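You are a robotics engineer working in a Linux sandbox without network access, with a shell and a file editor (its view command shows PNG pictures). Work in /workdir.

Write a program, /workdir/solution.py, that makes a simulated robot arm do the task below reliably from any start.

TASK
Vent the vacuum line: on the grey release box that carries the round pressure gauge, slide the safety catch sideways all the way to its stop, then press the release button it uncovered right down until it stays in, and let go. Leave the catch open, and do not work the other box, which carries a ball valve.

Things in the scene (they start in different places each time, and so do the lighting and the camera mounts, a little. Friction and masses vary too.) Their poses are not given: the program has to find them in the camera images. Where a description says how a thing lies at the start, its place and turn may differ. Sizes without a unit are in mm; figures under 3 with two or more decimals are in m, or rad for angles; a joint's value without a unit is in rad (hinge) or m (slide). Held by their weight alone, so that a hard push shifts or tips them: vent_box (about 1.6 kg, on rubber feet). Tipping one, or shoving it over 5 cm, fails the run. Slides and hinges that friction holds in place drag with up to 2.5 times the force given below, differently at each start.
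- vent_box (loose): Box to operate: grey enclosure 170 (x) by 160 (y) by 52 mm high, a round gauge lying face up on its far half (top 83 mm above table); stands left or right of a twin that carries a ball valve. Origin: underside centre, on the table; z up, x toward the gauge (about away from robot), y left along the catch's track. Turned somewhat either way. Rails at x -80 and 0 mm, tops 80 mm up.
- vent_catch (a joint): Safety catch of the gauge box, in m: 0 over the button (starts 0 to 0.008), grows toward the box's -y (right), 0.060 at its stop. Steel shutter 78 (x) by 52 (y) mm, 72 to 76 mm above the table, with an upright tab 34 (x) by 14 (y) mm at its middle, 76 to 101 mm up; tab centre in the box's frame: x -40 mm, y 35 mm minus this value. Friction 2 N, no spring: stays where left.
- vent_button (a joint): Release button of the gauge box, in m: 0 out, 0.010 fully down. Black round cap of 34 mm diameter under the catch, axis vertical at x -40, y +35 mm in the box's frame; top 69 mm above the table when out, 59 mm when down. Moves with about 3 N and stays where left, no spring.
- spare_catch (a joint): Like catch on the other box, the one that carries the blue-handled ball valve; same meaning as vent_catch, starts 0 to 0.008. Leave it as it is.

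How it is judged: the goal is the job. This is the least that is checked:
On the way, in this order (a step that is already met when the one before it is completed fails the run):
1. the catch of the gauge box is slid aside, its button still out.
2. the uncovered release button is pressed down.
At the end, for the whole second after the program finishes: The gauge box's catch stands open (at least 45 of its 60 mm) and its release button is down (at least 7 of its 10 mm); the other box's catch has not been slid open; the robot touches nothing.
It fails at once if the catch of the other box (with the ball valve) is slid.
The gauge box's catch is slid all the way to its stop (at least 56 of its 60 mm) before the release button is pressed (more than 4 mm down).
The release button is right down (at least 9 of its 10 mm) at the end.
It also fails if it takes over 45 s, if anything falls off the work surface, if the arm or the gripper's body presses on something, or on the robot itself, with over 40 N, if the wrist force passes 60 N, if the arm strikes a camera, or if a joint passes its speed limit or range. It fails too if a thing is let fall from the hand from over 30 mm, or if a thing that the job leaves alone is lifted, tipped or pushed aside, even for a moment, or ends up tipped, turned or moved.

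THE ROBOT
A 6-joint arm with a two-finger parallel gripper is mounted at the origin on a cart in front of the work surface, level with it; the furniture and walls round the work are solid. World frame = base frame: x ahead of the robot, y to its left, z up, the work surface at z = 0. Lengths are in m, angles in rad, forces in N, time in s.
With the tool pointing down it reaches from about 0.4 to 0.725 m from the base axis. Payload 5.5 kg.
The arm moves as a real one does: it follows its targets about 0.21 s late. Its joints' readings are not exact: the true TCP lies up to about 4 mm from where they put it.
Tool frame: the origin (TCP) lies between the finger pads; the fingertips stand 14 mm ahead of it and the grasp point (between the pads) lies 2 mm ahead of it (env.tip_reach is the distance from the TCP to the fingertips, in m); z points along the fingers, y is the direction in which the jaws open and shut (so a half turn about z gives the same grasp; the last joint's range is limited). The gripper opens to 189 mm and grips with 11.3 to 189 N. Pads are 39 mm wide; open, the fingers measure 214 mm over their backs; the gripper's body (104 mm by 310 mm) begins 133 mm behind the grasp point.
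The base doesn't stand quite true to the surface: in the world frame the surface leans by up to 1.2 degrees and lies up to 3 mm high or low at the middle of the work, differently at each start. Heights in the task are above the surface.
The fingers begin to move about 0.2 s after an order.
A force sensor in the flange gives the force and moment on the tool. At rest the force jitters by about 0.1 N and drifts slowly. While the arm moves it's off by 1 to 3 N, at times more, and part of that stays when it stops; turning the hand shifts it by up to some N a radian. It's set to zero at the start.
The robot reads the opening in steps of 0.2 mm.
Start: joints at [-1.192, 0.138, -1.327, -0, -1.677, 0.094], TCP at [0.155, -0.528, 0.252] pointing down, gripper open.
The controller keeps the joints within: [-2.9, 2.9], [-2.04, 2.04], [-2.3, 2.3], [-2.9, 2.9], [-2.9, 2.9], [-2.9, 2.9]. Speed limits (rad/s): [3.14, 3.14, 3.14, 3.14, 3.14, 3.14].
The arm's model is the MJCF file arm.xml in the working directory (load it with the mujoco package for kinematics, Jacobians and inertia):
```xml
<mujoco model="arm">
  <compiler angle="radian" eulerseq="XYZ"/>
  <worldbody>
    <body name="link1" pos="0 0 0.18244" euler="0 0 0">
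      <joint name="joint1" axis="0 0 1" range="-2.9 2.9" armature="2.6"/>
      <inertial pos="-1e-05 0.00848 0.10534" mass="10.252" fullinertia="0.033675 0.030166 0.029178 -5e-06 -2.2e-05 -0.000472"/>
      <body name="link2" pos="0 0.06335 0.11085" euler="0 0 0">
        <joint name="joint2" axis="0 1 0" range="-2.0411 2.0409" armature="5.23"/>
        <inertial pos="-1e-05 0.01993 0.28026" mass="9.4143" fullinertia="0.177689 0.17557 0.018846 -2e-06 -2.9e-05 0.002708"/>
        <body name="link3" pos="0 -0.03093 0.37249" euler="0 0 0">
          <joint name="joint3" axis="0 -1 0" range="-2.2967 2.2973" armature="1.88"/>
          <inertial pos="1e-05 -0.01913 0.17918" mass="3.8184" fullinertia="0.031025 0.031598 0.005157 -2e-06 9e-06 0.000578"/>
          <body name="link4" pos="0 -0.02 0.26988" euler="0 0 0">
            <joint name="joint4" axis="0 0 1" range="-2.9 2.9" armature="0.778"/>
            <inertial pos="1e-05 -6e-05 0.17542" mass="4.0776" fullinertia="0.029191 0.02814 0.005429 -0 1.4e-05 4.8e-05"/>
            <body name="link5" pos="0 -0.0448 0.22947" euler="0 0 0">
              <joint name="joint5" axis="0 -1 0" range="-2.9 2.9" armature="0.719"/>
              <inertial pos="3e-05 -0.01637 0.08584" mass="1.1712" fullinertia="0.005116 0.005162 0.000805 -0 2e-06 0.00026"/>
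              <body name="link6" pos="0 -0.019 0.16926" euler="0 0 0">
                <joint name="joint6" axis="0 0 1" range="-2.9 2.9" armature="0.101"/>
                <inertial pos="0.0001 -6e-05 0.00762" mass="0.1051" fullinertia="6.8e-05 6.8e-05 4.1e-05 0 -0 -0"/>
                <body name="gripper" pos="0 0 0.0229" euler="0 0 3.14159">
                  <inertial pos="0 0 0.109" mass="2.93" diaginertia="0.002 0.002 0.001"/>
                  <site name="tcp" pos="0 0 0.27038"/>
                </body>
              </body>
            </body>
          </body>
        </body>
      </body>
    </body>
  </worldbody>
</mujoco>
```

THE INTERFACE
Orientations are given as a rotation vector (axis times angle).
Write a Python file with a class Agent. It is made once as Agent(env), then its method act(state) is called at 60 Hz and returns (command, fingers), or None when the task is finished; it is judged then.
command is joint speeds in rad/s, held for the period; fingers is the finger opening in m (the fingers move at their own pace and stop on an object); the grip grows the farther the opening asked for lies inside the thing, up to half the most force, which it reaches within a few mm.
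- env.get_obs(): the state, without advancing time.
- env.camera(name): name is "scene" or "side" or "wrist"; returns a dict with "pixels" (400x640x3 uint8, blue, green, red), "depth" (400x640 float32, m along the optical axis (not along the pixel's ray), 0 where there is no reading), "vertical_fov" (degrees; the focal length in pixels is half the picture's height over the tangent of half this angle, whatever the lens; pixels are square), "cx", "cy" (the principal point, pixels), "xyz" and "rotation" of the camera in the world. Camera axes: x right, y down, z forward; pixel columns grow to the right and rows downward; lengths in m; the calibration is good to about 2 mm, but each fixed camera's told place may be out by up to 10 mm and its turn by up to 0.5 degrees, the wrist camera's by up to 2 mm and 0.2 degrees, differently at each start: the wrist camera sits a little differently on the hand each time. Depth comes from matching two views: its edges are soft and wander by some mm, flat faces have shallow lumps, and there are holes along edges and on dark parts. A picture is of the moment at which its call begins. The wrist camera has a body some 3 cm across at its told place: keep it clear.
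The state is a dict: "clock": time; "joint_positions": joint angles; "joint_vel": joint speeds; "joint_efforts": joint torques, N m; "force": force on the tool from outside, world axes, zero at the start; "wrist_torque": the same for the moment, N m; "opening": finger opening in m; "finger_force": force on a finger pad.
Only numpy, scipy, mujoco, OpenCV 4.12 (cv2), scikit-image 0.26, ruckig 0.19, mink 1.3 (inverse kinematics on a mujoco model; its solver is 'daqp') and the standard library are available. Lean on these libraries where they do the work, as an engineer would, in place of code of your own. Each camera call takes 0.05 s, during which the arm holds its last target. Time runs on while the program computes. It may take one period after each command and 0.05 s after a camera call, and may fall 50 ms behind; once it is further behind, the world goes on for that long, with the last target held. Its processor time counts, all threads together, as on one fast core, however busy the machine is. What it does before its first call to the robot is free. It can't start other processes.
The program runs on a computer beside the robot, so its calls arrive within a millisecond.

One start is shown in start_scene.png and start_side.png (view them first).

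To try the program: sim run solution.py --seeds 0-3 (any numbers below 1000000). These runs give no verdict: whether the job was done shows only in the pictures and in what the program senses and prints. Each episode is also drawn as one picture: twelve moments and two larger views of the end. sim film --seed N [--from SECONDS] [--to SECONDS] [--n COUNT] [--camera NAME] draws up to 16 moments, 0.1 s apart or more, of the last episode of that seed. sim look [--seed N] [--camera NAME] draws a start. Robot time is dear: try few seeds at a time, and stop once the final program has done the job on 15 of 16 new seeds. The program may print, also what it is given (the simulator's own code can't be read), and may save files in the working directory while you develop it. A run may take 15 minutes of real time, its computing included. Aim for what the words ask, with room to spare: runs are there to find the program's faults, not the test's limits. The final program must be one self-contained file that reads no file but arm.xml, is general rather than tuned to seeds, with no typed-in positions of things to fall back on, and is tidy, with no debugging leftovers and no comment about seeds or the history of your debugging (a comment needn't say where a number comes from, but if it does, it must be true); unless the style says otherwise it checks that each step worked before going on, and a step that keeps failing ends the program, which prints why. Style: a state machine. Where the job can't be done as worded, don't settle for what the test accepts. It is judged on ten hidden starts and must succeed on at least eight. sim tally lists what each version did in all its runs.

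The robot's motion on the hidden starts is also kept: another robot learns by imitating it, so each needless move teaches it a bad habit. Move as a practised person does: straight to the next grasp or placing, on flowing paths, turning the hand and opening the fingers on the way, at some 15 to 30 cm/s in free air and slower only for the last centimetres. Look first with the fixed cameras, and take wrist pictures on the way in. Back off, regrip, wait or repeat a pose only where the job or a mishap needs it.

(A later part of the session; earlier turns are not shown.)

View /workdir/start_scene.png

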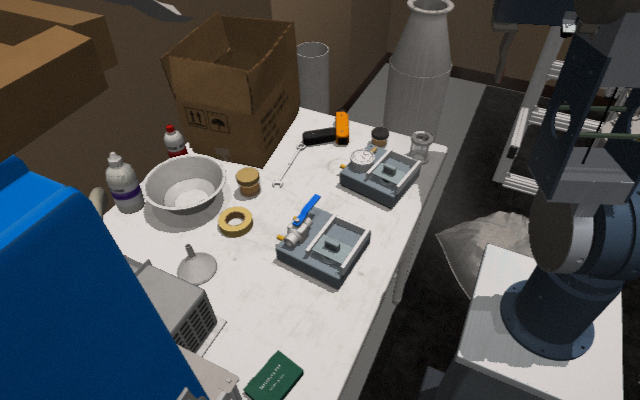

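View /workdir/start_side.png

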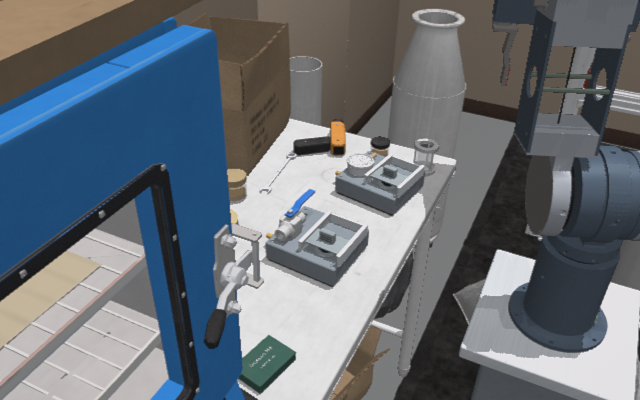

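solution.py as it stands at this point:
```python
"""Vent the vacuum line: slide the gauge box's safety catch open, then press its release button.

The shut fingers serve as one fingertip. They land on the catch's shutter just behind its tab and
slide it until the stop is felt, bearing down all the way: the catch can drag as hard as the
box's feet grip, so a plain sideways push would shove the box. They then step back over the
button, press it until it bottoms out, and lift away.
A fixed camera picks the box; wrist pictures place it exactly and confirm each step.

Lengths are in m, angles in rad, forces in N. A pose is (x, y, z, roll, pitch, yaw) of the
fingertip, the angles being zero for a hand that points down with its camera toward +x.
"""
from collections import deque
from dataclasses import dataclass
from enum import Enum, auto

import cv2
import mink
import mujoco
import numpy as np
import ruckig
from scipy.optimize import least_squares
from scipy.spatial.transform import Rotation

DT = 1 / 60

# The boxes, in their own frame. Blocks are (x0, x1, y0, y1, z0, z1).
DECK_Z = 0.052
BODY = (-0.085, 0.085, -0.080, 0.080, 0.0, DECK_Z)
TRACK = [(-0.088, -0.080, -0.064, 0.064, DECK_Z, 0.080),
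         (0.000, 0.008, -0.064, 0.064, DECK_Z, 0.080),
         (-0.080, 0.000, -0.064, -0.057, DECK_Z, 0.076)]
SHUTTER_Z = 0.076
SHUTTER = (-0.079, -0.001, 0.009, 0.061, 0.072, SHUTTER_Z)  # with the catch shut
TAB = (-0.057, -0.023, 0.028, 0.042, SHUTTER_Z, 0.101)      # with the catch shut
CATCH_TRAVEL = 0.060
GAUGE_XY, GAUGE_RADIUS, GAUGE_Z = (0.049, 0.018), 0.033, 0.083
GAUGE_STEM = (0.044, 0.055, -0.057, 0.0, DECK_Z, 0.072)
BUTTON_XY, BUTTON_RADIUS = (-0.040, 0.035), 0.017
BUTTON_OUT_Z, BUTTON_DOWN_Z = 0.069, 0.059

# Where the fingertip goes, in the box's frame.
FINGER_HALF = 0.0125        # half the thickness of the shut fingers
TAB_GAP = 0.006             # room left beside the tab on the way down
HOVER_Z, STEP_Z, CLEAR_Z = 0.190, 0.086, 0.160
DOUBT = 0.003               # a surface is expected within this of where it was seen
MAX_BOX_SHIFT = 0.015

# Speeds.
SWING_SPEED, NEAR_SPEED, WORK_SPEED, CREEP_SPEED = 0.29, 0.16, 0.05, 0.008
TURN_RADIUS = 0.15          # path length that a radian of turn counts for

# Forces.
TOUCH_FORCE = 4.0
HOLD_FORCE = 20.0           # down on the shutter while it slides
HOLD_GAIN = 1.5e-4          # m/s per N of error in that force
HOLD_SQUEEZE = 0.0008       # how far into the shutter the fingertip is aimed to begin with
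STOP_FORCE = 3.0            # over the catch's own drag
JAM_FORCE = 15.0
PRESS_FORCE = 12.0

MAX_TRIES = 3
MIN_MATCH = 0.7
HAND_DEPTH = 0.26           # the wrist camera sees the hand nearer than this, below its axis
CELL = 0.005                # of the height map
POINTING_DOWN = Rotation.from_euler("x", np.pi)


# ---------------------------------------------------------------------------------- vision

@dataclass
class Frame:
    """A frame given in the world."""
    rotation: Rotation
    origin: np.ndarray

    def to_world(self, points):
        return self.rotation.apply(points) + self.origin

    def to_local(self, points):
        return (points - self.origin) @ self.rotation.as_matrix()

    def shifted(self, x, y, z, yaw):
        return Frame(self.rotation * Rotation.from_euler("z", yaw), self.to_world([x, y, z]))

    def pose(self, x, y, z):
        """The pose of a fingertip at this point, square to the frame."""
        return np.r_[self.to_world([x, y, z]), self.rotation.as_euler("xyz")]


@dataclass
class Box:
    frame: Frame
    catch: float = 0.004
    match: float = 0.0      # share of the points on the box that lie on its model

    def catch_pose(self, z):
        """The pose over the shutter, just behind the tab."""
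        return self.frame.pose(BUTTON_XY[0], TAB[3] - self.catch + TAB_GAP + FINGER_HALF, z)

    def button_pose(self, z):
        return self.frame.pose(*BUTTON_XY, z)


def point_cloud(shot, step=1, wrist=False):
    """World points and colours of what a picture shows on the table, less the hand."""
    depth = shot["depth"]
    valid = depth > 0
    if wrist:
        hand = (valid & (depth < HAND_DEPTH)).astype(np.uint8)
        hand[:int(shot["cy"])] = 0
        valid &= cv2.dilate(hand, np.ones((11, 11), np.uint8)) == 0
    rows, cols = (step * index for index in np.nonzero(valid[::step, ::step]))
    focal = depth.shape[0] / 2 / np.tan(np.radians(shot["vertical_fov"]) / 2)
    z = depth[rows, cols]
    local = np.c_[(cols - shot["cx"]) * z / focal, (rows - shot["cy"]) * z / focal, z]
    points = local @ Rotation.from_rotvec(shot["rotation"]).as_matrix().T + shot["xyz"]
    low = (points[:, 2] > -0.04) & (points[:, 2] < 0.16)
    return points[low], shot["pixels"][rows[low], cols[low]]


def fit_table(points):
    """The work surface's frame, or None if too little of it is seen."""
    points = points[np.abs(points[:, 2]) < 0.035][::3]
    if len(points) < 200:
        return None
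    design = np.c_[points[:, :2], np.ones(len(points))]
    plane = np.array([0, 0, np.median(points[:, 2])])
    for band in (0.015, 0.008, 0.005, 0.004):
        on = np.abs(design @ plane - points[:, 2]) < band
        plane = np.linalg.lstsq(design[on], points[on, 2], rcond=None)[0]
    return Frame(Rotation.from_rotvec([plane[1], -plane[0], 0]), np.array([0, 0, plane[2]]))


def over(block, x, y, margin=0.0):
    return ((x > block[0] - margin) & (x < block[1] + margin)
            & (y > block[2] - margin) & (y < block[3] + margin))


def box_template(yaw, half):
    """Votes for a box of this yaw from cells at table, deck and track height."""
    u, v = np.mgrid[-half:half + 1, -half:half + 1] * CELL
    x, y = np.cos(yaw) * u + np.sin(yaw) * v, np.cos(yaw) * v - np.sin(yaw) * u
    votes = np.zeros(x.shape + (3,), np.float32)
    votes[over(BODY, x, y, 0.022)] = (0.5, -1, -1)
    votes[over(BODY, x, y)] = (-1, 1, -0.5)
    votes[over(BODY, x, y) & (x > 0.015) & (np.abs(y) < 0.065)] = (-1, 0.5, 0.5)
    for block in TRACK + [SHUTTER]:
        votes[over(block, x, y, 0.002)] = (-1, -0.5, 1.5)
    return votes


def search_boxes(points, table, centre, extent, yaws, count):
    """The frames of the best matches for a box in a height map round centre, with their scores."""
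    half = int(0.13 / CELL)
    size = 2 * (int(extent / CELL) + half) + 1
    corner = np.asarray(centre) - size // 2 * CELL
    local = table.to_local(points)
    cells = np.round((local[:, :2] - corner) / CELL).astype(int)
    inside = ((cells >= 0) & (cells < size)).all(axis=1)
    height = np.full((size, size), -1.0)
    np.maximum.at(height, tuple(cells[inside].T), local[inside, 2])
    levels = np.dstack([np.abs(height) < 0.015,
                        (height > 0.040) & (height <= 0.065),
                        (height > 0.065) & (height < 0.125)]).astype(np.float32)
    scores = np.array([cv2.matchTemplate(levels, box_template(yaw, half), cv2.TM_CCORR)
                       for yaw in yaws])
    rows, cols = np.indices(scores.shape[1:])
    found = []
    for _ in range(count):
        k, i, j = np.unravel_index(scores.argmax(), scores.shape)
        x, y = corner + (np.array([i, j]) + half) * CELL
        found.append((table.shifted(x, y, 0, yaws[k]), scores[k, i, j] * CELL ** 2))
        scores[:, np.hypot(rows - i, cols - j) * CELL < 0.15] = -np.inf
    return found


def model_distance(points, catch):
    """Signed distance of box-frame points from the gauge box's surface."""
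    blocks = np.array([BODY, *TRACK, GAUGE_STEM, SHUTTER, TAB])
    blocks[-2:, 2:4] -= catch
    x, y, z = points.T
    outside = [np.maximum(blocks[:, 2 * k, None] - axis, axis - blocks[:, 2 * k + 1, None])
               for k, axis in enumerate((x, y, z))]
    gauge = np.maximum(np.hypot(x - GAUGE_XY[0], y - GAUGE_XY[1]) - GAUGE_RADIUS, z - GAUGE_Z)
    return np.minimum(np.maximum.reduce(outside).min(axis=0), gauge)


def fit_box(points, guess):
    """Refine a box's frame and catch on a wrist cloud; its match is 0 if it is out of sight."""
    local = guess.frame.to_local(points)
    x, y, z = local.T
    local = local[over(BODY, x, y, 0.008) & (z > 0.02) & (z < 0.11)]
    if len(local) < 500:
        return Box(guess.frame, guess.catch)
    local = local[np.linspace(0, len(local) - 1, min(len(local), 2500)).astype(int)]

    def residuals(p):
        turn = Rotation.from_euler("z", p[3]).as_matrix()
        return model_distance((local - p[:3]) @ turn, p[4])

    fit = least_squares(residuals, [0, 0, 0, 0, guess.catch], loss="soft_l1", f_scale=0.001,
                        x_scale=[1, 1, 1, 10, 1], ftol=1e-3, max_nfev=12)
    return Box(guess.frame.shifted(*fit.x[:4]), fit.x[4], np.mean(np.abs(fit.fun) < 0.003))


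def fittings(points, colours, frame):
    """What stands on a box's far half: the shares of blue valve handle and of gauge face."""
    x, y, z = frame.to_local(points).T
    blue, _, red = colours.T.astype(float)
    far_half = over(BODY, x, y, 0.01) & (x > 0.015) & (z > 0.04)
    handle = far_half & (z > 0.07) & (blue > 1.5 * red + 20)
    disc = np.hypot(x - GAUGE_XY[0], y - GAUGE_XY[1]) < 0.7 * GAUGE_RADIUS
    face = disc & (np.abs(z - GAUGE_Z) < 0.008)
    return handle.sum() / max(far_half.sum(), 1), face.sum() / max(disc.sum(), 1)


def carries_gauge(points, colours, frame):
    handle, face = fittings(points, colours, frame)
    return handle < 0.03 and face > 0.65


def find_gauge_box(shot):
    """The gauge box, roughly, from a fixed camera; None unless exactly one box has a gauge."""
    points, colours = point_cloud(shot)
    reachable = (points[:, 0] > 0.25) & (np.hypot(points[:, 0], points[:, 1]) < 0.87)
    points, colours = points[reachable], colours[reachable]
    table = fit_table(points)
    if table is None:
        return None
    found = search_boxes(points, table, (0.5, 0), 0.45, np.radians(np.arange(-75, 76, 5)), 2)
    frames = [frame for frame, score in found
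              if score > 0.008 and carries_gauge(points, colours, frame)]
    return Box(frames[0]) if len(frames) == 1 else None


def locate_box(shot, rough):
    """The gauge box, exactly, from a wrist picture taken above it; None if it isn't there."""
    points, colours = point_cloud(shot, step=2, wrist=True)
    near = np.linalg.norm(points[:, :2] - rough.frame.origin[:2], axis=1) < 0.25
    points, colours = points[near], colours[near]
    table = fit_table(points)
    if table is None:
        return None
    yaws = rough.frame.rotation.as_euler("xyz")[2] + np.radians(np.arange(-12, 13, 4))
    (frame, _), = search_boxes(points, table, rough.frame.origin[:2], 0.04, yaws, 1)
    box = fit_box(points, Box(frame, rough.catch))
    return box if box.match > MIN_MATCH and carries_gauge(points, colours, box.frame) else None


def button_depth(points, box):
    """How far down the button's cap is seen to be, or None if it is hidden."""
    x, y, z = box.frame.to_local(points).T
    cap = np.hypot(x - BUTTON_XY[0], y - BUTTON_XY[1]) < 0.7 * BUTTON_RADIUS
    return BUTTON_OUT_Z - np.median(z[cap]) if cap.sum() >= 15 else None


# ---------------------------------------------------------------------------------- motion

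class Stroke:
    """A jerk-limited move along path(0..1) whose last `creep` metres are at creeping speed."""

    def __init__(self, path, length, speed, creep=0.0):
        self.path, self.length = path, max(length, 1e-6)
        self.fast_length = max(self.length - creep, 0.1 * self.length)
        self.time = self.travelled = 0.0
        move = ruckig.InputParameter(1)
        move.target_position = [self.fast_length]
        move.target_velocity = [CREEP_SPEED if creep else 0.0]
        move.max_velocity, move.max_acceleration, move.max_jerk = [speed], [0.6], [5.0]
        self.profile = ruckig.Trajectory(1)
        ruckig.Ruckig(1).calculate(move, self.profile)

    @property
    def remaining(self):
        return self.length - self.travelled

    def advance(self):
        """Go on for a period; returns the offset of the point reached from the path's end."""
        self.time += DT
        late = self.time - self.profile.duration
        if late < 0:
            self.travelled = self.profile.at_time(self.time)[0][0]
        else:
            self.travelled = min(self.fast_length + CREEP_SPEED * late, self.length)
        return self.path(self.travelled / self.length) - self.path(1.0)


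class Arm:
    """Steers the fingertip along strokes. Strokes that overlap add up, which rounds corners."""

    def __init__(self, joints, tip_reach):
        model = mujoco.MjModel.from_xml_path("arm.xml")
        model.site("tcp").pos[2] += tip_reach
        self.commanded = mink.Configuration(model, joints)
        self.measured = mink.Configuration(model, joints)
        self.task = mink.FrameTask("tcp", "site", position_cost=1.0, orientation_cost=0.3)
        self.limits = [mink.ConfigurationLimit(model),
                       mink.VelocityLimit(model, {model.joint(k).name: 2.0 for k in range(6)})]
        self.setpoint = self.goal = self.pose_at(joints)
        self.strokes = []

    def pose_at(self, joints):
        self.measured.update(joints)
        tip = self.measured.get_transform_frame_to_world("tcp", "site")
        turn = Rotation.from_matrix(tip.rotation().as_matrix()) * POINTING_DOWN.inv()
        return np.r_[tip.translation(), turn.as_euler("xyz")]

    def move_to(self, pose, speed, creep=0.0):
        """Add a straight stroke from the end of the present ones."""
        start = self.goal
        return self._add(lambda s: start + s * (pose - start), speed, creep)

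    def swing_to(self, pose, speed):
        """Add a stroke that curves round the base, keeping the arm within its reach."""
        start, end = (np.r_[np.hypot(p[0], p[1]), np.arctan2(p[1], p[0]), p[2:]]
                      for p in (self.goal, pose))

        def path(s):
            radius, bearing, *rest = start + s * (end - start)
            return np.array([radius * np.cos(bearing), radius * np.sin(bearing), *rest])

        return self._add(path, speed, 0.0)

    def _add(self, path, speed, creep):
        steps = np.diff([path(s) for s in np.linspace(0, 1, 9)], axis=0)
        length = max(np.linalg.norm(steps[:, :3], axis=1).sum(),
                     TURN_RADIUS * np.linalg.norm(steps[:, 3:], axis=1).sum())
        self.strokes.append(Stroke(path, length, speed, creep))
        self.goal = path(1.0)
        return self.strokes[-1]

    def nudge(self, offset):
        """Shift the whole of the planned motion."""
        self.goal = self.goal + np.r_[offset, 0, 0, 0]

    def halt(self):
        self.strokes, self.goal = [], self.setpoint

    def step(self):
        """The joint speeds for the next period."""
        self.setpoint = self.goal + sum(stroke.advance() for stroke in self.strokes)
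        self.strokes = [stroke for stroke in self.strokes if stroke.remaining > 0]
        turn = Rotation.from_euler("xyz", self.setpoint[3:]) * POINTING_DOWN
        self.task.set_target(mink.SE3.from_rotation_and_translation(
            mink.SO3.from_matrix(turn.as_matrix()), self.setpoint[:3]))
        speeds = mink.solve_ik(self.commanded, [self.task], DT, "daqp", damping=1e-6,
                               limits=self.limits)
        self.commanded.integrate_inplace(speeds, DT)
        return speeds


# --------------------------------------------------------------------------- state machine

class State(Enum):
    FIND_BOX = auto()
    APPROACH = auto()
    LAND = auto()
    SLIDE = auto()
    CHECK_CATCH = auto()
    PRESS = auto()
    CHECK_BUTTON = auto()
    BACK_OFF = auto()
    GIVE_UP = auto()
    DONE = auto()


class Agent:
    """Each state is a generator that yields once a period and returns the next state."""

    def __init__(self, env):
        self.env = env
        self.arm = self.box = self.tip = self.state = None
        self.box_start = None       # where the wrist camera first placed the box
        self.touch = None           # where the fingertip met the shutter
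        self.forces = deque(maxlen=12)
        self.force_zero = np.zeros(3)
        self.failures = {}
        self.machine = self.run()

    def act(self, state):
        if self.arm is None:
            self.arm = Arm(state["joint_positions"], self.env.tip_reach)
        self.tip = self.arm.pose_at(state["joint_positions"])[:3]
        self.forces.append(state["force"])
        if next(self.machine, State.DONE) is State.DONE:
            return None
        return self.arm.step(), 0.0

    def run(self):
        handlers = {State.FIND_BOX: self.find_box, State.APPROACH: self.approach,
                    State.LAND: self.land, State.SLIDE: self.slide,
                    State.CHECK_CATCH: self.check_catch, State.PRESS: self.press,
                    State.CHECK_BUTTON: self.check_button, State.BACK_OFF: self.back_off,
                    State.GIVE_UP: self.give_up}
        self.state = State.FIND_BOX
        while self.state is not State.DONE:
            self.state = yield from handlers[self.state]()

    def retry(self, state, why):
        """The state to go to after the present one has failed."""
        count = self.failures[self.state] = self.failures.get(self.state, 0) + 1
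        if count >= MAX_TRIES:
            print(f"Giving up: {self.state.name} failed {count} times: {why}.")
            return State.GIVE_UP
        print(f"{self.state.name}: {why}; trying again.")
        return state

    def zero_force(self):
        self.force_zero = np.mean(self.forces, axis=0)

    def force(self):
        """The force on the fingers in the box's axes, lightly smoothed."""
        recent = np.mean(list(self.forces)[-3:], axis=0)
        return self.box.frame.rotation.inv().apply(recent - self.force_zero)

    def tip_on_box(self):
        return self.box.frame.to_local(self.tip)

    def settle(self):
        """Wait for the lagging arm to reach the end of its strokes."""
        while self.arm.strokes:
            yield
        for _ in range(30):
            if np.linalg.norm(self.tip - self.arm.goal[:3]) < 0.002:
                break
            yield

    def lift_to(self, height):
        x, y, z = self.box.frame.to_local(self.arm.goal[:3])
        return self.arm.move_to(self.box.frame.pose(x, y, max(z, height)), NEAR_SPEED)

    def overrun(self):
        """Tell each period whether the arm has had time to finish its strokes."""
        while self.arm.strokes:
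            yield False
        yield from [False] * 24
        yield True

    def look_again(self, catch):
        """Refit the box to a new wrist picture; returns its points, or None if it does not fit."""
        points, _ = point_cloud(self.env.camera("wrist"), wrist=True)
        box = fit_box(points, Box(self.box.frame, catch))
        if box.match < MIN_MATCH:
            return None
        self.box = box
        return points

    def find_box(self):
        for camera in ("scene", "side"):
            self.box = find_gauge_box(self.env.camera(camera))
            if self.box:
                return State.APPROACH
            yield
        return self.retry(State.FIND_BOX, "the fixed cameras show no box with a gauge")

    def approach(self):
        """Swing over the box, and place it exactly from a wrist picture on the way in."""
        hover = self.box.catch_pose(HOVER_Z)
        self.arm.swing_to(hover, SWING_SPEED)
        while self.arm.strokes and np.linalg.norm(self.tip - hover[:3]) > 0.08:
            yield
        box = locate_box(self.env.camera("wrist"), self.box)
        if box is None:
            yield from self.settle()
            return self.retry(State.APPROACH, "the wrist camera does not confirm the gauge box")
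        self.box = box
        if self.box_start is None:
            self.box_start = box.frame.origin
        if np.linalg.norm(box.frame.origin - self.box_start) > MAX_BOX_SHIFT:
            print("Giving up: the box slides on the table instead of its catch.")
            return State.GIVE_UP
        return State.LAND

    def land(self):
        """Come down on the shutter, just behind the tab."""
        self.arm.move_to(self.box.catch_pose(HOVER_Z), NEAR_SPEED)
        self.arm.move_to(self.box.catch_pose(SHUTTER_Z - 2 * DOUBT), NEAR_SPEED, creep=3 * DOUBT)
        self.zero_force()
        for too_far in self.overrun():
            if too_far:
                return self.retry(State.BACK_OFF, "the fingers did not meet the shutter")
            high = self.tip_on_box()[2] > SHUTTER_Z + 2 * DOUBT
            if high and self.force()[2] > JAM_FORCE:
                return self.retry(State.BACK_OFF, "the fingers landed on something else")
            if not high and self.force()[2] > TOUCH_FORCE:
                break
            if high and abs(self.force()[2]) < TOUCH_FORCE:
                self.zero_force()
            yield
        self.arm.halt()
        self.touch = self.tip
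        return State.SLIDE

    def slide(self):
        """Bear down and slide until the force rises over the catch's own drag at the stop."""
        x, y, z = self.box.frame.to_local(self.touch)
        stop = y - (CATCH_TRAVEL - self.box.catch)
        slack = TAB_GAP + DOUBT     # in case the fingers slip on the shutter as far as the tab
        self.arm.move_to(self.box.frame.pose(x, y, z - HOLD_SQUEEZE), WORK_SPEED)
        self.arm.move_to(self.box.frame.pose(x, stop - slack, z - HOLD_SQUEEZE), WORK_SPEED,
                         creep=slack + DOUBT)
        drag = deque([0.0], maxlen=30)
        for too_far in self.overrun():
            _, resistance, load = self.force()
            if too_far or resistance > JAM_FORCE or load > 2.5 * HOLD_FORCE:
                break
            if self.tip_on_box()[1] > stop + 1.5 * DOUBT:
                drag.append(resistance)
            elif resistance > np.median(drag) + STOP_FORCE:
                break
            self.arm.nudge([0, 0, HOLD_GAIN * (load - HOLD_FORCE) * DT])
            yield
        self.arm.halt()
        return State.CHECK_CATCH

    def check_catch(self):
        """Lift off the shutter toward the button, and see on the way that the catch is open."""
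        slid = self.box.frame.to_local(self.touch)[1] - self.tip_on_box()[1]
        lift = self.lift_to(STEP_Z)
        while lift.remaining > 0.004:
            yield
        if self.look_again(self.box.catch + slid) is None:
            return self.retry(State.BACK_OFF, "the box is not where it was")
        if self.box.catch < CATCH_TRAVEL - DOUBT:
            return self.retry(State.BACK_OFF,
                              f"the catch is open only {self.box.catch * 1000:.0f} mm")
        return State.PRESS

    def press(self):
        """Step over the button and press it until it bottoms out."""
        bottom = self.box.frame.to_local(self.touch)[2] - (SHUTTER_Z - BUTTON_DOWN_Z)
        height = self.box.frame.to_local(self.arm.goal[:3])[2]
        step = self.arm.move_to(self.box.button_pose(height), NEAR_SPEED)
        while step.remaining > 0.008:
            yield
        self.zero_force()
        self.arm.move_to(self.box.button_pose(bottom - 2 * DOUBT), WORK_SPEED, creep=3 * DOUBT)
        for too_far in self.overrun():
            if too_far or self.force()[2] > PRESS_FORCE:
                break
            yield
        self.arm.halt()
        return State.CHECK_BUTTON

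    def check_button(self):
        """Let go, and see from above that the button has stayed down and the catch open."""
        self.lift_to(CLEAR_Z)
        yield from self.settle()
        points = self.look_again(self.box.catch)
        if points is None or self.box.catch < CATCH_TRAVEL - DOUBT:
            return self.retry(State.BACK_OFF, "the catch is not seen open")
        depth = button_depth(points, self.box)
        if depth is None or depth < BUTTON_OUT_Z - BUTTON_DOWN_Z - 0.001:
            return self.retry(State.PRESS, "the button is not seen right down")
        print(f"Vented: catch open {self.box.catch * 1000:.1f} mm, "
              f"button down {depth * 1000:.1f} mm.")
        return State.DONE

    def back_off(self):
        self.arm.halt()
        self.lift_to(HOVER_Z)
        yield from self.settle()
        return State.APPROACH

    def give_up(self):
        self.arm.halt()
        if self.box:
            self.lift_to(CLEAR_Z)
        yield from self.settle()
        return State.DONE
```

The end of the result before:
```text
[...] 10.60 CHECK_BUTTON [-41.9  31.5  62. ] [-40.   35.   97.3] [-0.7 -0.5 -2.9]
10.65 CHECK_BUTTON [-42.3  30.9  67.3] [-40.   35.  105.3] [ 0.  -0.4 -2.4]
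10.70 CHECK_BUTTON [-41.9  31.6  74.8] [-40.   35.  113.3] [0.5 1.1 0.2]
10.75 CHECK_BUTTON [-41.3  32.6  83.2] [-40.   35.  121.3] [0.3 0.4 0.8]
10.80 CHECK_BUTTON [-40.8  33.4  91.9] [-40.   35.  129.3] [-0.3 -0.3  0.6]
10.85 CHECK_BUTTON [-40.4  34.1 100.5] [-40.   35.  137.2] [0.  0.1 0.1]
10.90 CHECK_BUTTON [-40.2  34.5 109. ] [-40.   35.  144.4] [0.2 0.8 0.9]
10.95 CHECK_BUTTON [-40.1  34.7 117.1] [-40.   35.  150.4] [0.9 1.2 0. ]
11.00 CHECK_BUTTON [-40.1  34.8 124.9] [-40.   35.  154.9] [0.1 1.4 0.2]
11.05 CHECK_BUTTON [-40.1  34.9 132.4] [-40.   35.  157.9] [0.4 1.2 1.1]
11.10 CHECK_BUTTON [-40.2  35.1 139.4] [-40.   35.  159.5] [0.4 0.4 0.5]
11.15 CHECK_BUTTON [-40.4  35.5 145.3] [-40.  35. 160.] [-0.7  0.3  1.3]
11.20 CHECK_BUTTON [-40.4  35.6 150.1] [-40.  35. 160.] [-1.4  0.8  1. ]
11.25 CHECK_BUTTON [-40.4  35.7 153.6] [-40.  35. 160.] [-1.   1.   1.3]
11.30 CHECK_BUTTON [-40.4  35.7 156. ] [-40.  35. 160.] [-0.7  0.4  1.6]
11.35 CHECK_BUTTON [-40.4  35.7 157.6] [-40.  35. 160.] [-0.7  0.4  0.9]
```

```bash
cd /workdir; python - <<'E'
s=open('solution.py').read()
def rep(a,b):
    global s
    assert s.count(a)==1,a
    s=s.replace(a,b)
rep("catch: float = 0.004","catch: float = 0.0")
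rep("TOUCH_FORCE = 4.0","TOUCH_FORCE = 5.0")
rep("HOVER_Z, STEP_Z, CLEAR_Z = 0.190, 0.086, 0.160","HOVER_Z, LOOK_Z, STEP_Z, CLEAR_Z = 0.190, 0.150, 0.086, 0.160")
rep('''    """The gauge box, exactly, from a wrist picture taken above it; None if it isn't there."""''',
'''    """The gauge box, exactly, from a wrist picture on the way in; None if it isn't there.

    The hand may hide the catch in this view, so its value is carried over from `rough`.
    """''')
rep('''    return box if box.match > MIN_MATCH and carries_gauge(points, colours, box.frame) else None
''','''    if box.match < MIN_MATCH or not carries_gauge(points, colours, box.frame):
        return None
    return Box(box.frame, rough.catch, box.match)
''')
a=s.index('    def land(');b=s.index('    def check_button(')
s=s[:a]+'''    def land(self):
        """Come down on the shutter just behind the tab, seeing on the way where the catch is."""
        floor = SHUTTER_Z - 2 * DOUBT
        self.arm.move_to(self.box.catch_pose(HOVER_Z), NEAR_SPEED)
        self.arm.move_to(self.box.catch_pose(floor), NEAR_SPEED, creep=3 * DOUBT)
        while self.arm.strokes and self.tip_on_box()[2] > LOOK_Z:
            yield
        if self.look_again(self.box.catch) is None:
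            return self.retry(State.BACK_OFF, "the box is not where it was")
        self.arm.move_to(self.box.catch_pose(floor), NEAR_SPEED)
        self.zero_force()
        for too_far in self.overrun():
            if too_far:
                return self.retry(State.BACK_OFF, "the fingers did not meet the shutter")
            if self.tip_on_box()[2] > SHUTTER_Z + 2 * DOUBT:
                if self.force()[2] > JAM_FORCE:
                    return self.retry(State.BACK_OFF, "the fingers landed on something else")
                self.zero_force()
            elif self.force()[2] > TOUCH_FORCE:
                break
            yield
        self.arm.halt()
        self.touch = self.tip
        return State.SLIDE

    def slide(self):
        """Bear down and slide until the force rises over the catch's own drag at the stop."""
        x, y, z = self.box.frame.to_local(self.touch)
        stop = y - (CATCH_TRAVEL - self.box.catch)
        slack = TAB_GAP + DOUBT     # in case the fingers slip on the shutter as far as the tab
        self.arm.move_to(self.box.frame.pose(x, y, z - HOLD_SQUEEZE), WORK_SPEED)
        self.arm.move_to(self.box.frame.pose(x, stop - slack, z - HOLD_SQUEEZE), WORK_SPEED,
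                         creep=slack + DOUBT)
        drag = deque([0.0], maxlen=30)
        for too_far in self.overrun():
            _, resistance, load = self.force()
            reached = self.tip_on_box()[1]
            if load > MAX_HOLD_FORCE or (load < TOUCH_FORCE and y - reached > 0.010):
                return self.retry(State.BACK_OFF, f"the load on the shutter is {load:.0f} N")
            if too_far or resistance > JAM_FORCE:
                break
            if reached > stop + 2 * DOUBT:
                drag.append(resistance)
            elif resistance > np.median(drag) + STOP_FORCE:
                break
            self.arm.nudge([0, 0, HOLD_GAIN * (load - HOLD_FORCE) * DT])
            yield
        self.arm.halt()
        self.box.catch = min(self.box.catch + y - reached, CATCH_TRAVEL)
        return State.CHECK_CATCH

    def check_catch(self):
        """Step over to the button, and see on the way that the catch is at its stop."""
        lift = self.lift_to(STEP_Z)
        while lift.remaining > 0.003:
            yield
        step = self.arm.move_to(self.box.button_pose(STEP_Z), NEAR_SPEED)
        while step.remaining > 0.006:
            yield
        if self.look_again(self.box.catch) is None:
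            return self.retry(State.BACK_OFF, "the box is not where it was")
        if self.box.catch < CATCH_TRAVEL - DOUBT:
            return self.retry(State.BACK_OFF,
                              f"the catch is open only {self.box.catch * 1000:.0f} mm")
        return State.PRESS

    def press(self):
        """Press the button until it bottoms out."""
        bottom = self.box.frame.to_local(self.touch)[2] - (SHUTTER_Z - BUTTON_DOWN_Z)
        self.zero_force()
        self.arm.move_to(self.box.button_pose(bottom - 2 * DOUBT), WORK_SPEED, creep=3 * DOUBT)
        for too_far in self.overrun():
            if too_far or self.force()[2] > PRESS_FORCE:
                break
            if self.tip_on_box()[2] > SHUTTER_Z:
                self.zero_force()
            yield
        self.arm.halt()
        return State.CHECK_BUTTON

'''+s[b:]
rep("HOLD_GAIN =","MAX_HOLD_FORCE = 48.0\nHOLD_GAIN =")
rep("# m/s per N of error in that force","# m/s per N of error in the holding force")
open('solution.py','w').write(s)
E
cat > summ.py <<'E'
import pickle,sys,numpy as np
np.set_printoptions(suppress=True,linewidth=200)
for f in sys.argv[1:]:
    log,shots,_=pickle.load(open(f,'rb'))
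    G=lambda n,k:np.array([l[k] for l in log if l[1]==n])
    F,T=G('SLIDE',4),G('SLIDE',2);m=(T[:,1]<T[0,1]-.012)&(T[:,1]>T[-1,1]+.008)
    C=G('CHECK_CATCH',4);P=G('PRESS',4);B=G('CHECK_BUTTON',4);V=np.array([l[6] for l in log[:-1]])
    print(f[-10:-4],'touch z %.1f slid %.1f drag %.1f(+%.1f) stopF %.1f load min %.1f max %.1f | btn drag %.1f peak %.1f depth %.1f | open@land %.1f'%(T[0,2]*1e3,(T[0,1]-T[-1,1])*1e3,np.median(F[m,1]),F[m,1].max()-np.median(F[m,1]),C[:12,1].max(),F[m,2].min(),F[:,2].max(),np.median(P[-25:,2]),B[:,2].max(),(T[0,2]-G('CHECK_BUTTON',2)[:,2].min())*1e3,G('LAND',7)[0]*1e3))
E
cat solution.py wrap.txt > dev.py; sim run dev.py --seeds 0-3 | tee out.txt; python summ.py $(grep -o 'data/r.*pkl' out.txt)
```

```text
seed 0: ran (11.97 s, 0.17 s of it while the program computed)
  peaks (forces smoothed over 0.04 s; joint_speed as a share of its limit): {'wrist_N': 26.85, 'joint_speed': 0.16}
  printed:
    0.00 APPROACH box [ 575.    -5.     1.9    6.8   16.7 -872.6] c=0.0 m=0.00 tip [ 126.1 -656.4  242.8] F [0. 0. 0.]
    3.23 LAND box [ 583.5   -6.3    0.2    2.6    7.3 -842.7] c=0.0 m=0.94 tip [ 13.    1.5 198.4] F [-2.4 -3.   0.2]
    4.97 SLIDE box [ 583.4   -6.5    0.8    2.6    7.3 -838.6] c=7.6 m=0.95 tip [-39.8  53.2  76.5] F [-2.1  0.7  7.6]
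    7.20 CHECK_CATCH box [ 583.4   -6.5    0.8    2.6    7.3 -838.6] c=60.0 m=0.95 tip [-38.9  -1.   76.3] F [-5.4  8.6 16.6]
    7.93 PRESS box [ 583.1   -8.2    0.7    2.7    7.2 -825.8] c=59.8 m=0.93 tip [-39.2  10.7  87. ] F [-0.7  0.8 -0.2]
    9.40 CHECK_BUTTON box [ 583.1   -8.2    0.7    2.7    7.2 -825.8] c=59.8 m=0.93 tip [-39.5  36.7  59.5] F [ 0.6  4.  12.1]
    Vented: catch open 60.1 mm, button down 9.5 mm.
    10.62 DONE box [ 582.5   -8.7    0.8    2.7    7.3 -828.3] c=60.1 m=0.91 tip [-40.1  36.2 158.3] F [ 0.2 -0.  -0.2]
    data/r3514636156.pkl
seed 1: ran (13.12 s, 0.17 s of it while the program computed)
  peaks (forces smoothed over 0.04 s; joint_speed as a share of its limit): {'wrist_N': 56.72, 'joint_speed': 0.18}
  printed:
    0.00 APPROACH box [ 494.9 -235.    -8.8    8.4   12.2  349.1] c=0.0 m=0.00 tip [-423.  -156.5  243. ] F [0. 0. 0.]
    2.02 LAND box [ 484.  -231.4   -2.     7.4   23.5  400.8] c=0.0 m=0.94 tip [-82.   -4.6 194.4] F [ 6.   7.2 -0.2]
    3.78 SLIDE box [ 484.5 -233.1   -1.7    7.1   23.6  388.1] c=0.3 m=0.94 tip [-39.5  60.2  76.4] F [0.6 2.6 5.8]
    SLIDE: the load on the shutter is 53 N; trying again.
    4.05 BACK_OFF box [ 484.5 -233.1   -1.7    7.1   23.6  388.1] c=0.3 m=0.94 tip [-39.7  59.1  75.5] F [ 3.3  5.5 52.8]
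    5.35 LAND box [ 484.  -233.6   -1.7    6.1   24.1  385. ] c=0.3 m=0.94 tip [-39.8  51.  188.5] F [-0.4  0.1  1.5]
    7.12 SLIDE box [ 484.2 -233.6   -1.7    6.    24.1  381.2] c=7.1 m=0.95 tip [-39.6  53.3  76.4] F [-0.5  1.7  8. ]
    SLIDE: the load on the shutter is 54 N; trying again.
    7.38 BACK_OFF box [ 484.2 -233.6   -1.7    6.    24.1  381.2] c=7.1 m=0.95 tip [-39.8  52.3  75.6] F [ 1.8  4.5 53.9]
    8.68 LAND box [ 484.1 -233.7   -1.7    5.8   24.3  379.9] c=7.1 m=0.93 tip [-40.   44.3 188.4] F [-0.6  0.3  0.9]
    10.45 SLIDE box [ 484.4 -233.4   -1.6    5.9   24.2  386.9] c=14.2 m=0.94 tip [-39.7  46.1  76.4] F [0.1 1.4 6.1]
    Giving up: SLIDE failed 3 times: the load on the shutter is 54 N.
    10.72 GIVE_UP box [ 484.4 -233.4   -1.6    5.9   24.2  386.9] c=14.2 m=0.94 tip [-39.9  45.1  75.5] F [ 2.9  4.9 54.3]
    11.82 DONE box [ 484.4 -233.4   -1.6    5.9   24.2  386.9] c=14.2 m=0.94 tip [-40.1  37.1 158.3] F [-0.   0.2  0.9]
    data/r3516050145.pkl
seed 2: ran (14.68 s, 0.17 s of it while the program computed)
  peaks (forces smoothed over 0.04 s; joint_speed as a share of its limit): {'wrist_N': 52.17, 'joint_speed': 0.17}
  printed:
    0.00 APPROACH box [ 530.   109.9   -9.    22.9   -2.3 -174.6] c=0.0 m=0.00 tip [-258.4 -687.2  263.4] F [0. 0. 0.]
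    3.47 LAND box [ 530.4   98.1   -1.3    5.6    1.2 -201. ] c=0.0 m=0.94 tip [ -6.8  -1.  191.5] F [-1.2  3.3  0.4]
    5.22 SLIDE box [ 531.    97.7   -0.7    5.6    1.2 -203. ] c=5.7 m=0.94 tip [-39.6  54.8  76.6] F [-1.5  0.8  5. ]
    SLIDE: the load on the shutter is 48 N; trying again.
    5.55 BACK_OFF box [ 531.    97.7   -0.7    5.6    1.2 -203. ] c=5.7 m=0.94 tip [-39.3  52.4  76. ] F [-22.4   5.4  48.5]
    6.83 LAND box [ 531.3   96.9   -0.8    5.6    0.6 -208.4] c=5.7 m=0.94 tip [-39.9  43.5 188.5] F [0.6 0.6 0.7]
    8.58 SLIDE box [ 531.6   97.6   -0.8    5.6    0.6 -206.7] c=14.6 m=0.95 tip [-39.6  46.1  76.6] F [-1.3  0.4  6.6]
    SLIDE: the load on the shutter is 48 N; trying again.
    8.93 BACK_OFF box [ 531.6   97.6   -0.8    5.6    0.6 -206.7] c=14.6 m=0.95 tip [-39.4  43.3  76.1] F [-21.7   5.3  48.2]
    10.22 LAND box [ 532.3   96.7   -0.9    5.7    0.8 -209.9] c=14.6 m=0.93 tip [-40.4  34.3 188.4] F [ 0.1 -0.5  0.3]
    11.97 SLIDE box [ 532.5   96.7   -0.8    5.7    0.8 -213.8] c=24.5 m=0.94 tip [-39.6  36.1  76.6] F [-0.9  1.   7.5]
    Giving up: SLIDE failed 3 times: the load on the shutter is 49 N.
    12.30 GIVE_UP box [ 532.5   96.7   -0.8    5.7    0.8 -213.8] c=24.5 m=0.94 tip [-39.3  33.7  76.1] F [-21.    5.2  49.4]
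    13.38 DONE box [ 532.5   96.7   -0.8    5.7    0.8 -213.8] c=24.5 m=0.94 tip [-39.2  24.4 158.3] F [0.1 0.2 0.9]
    data/r3518828009.pkl
seed 3: ran (13.37 s, 0.16 s of it while the program computed)
  peaks (forces smoothed over 0.04 s; joint_speed as a share of its limit): {'wrist_N': 53.07, 'joint_speed': 0.17}
  printed:
    0.00 APPROACH box [ 549.8 -190.    -1.6   -4.5  -23.5  261.9] c=0.0 m=0.00 tip [-463.5 -224.9  249.6] F [0. 0. 0.]
    2.29 LAND box [ 538.7 -193.2   -5.6    1.   -12.9  277.2] c=0.0 m=0.95 tip [-70.2  -4.3 202.4] F [-0.4  0.6 -0.9]
    4.06 SLIDE box [ 539.  -194.8   -5.2    1.1  -12.9  270.1] c=1.0 m=0.95 tip [-39.6  59.4  76.5] F [-0.2  1.5  7.4]
    SLIDE: the load on the shutter is 52 N; trying again.
    4.34 BACK_OFF box [ 539.  -194.8   -5.2    1.1  -12.9  270.1] c=1.0 m=0.95 tip [-39.8  57.6  75.7] F [ 3.1  2.9 52.3]
    5.62 LAND box [ 538.9 -194.5   -5.3    0.2  -12.8  273. ] c=1.0 m=0.95 tip [-39.3  49.8 188.3] F [ 0.7 -0.3  0.8]
    7.38 SLIDE box [ 539.3 -194.9   -5.2    0.2  -12.8  273.5] c=8.3 m=0.94 tip [-39.5  52.4  76.5] F [-0.9  0.9  6.5]
    SLIDE: the load on the shutter is 51 N; trying again.
    7.66 BACK_OFF box [ 539.3 -194.9   -5.2    0.2  -12.8  273.5] c=8.3 m=0.94 tip [-39.7  50.6  75.8] F [ 3.2  2.6 50.7]
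    8.94 LAND box [ 539.2 -194.1   -5.4   -0.1  -12.9  279.8] c=8.3 m=0.94 tip [-39.2  42.6 188.3] F [-0.1 -0.2  1.3]
    10.71 SLIDE box [ 539.2 -194.8   -5.2    0.   -12.9  271.3] c=17.4 m=0.94 tip [-39.7  43.   76.5] F [-1.1  2.   8.2]
    Giving up: SLIDE failed 3 times: the load on the shutter is 53 N.
    10.99 GIVE_UP box [ 539.2 -194.8   -5.2    0.   -12.9  271.3] c=17.4 m=0.94 tip [-39.9  41.3  75.8] F [ 2.9  3.3 53.5]
    12.07 DONE box [ 539.2 -194.8   -5.2    0.   -12.9  271.3] c=17.4 m=0.94 tip [-39.6  33.4 158.2] F [-0.4  0.   1.1]
    data/r3515966758.pkl
seed 0 drawn, picture: /workdir/pics/film_14_0.png
seed 1 drawn, picture: /workdir/pics/film_14_1.png
seed 2 drawn, picture: /workdir/pics/film_14_2.png
seed 3 drawn, picture: /workdir/pics/film_14_3.png
4 run
636156 touch z 76.5 slid 54.0 drag 5.3(+0.6) stopF 9.5 load min 9.7 max 20.4 | btn drag 4.7 peak 26.2 depth 17.2 | open@land 0.5
numpy/_core/fromnumeric.py:3860: RuntimeWarning: Mean of empty slice.
  return _methods._mean(a, axis=axis, dtype=dtype,
numpy/_core/_methods.py:144: RuntimeWarning: invalid value encountered in scalar divide
  ret = ret.dtype.type(ret / rcount)
Traceback (most recent call last):
  File "/workdir/summ.py", line 8, in <module>
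    print(f[-10:-4],'touch z %.1f slid %.1f drag %.1f(+%.1f) stopF %.1f load min %.1f max %.1f | btn drag %.1f peak %.1f depth %.1f | open@land %.1f'%(T[0,2]*1e3,(T[0,1]-T[-1,1])*1e3,np.median(F[m,1]),F[m,1].max()-np.median(F[m,1]),C[:12,1].max(),F[m,2].min(),F[:,2].max(),np.median(P[-25:,2]),B[:,2].max(),(T[0,2]-G('CHECK_BUTTON',2)[:,2].min())*1e3,G('LAND',7)[0]*1e3))
                                                                                                                                                                                                         ~~~~~~~~~~^^
ValueError: zero-size array to reduction operation maximum which has no identity
```

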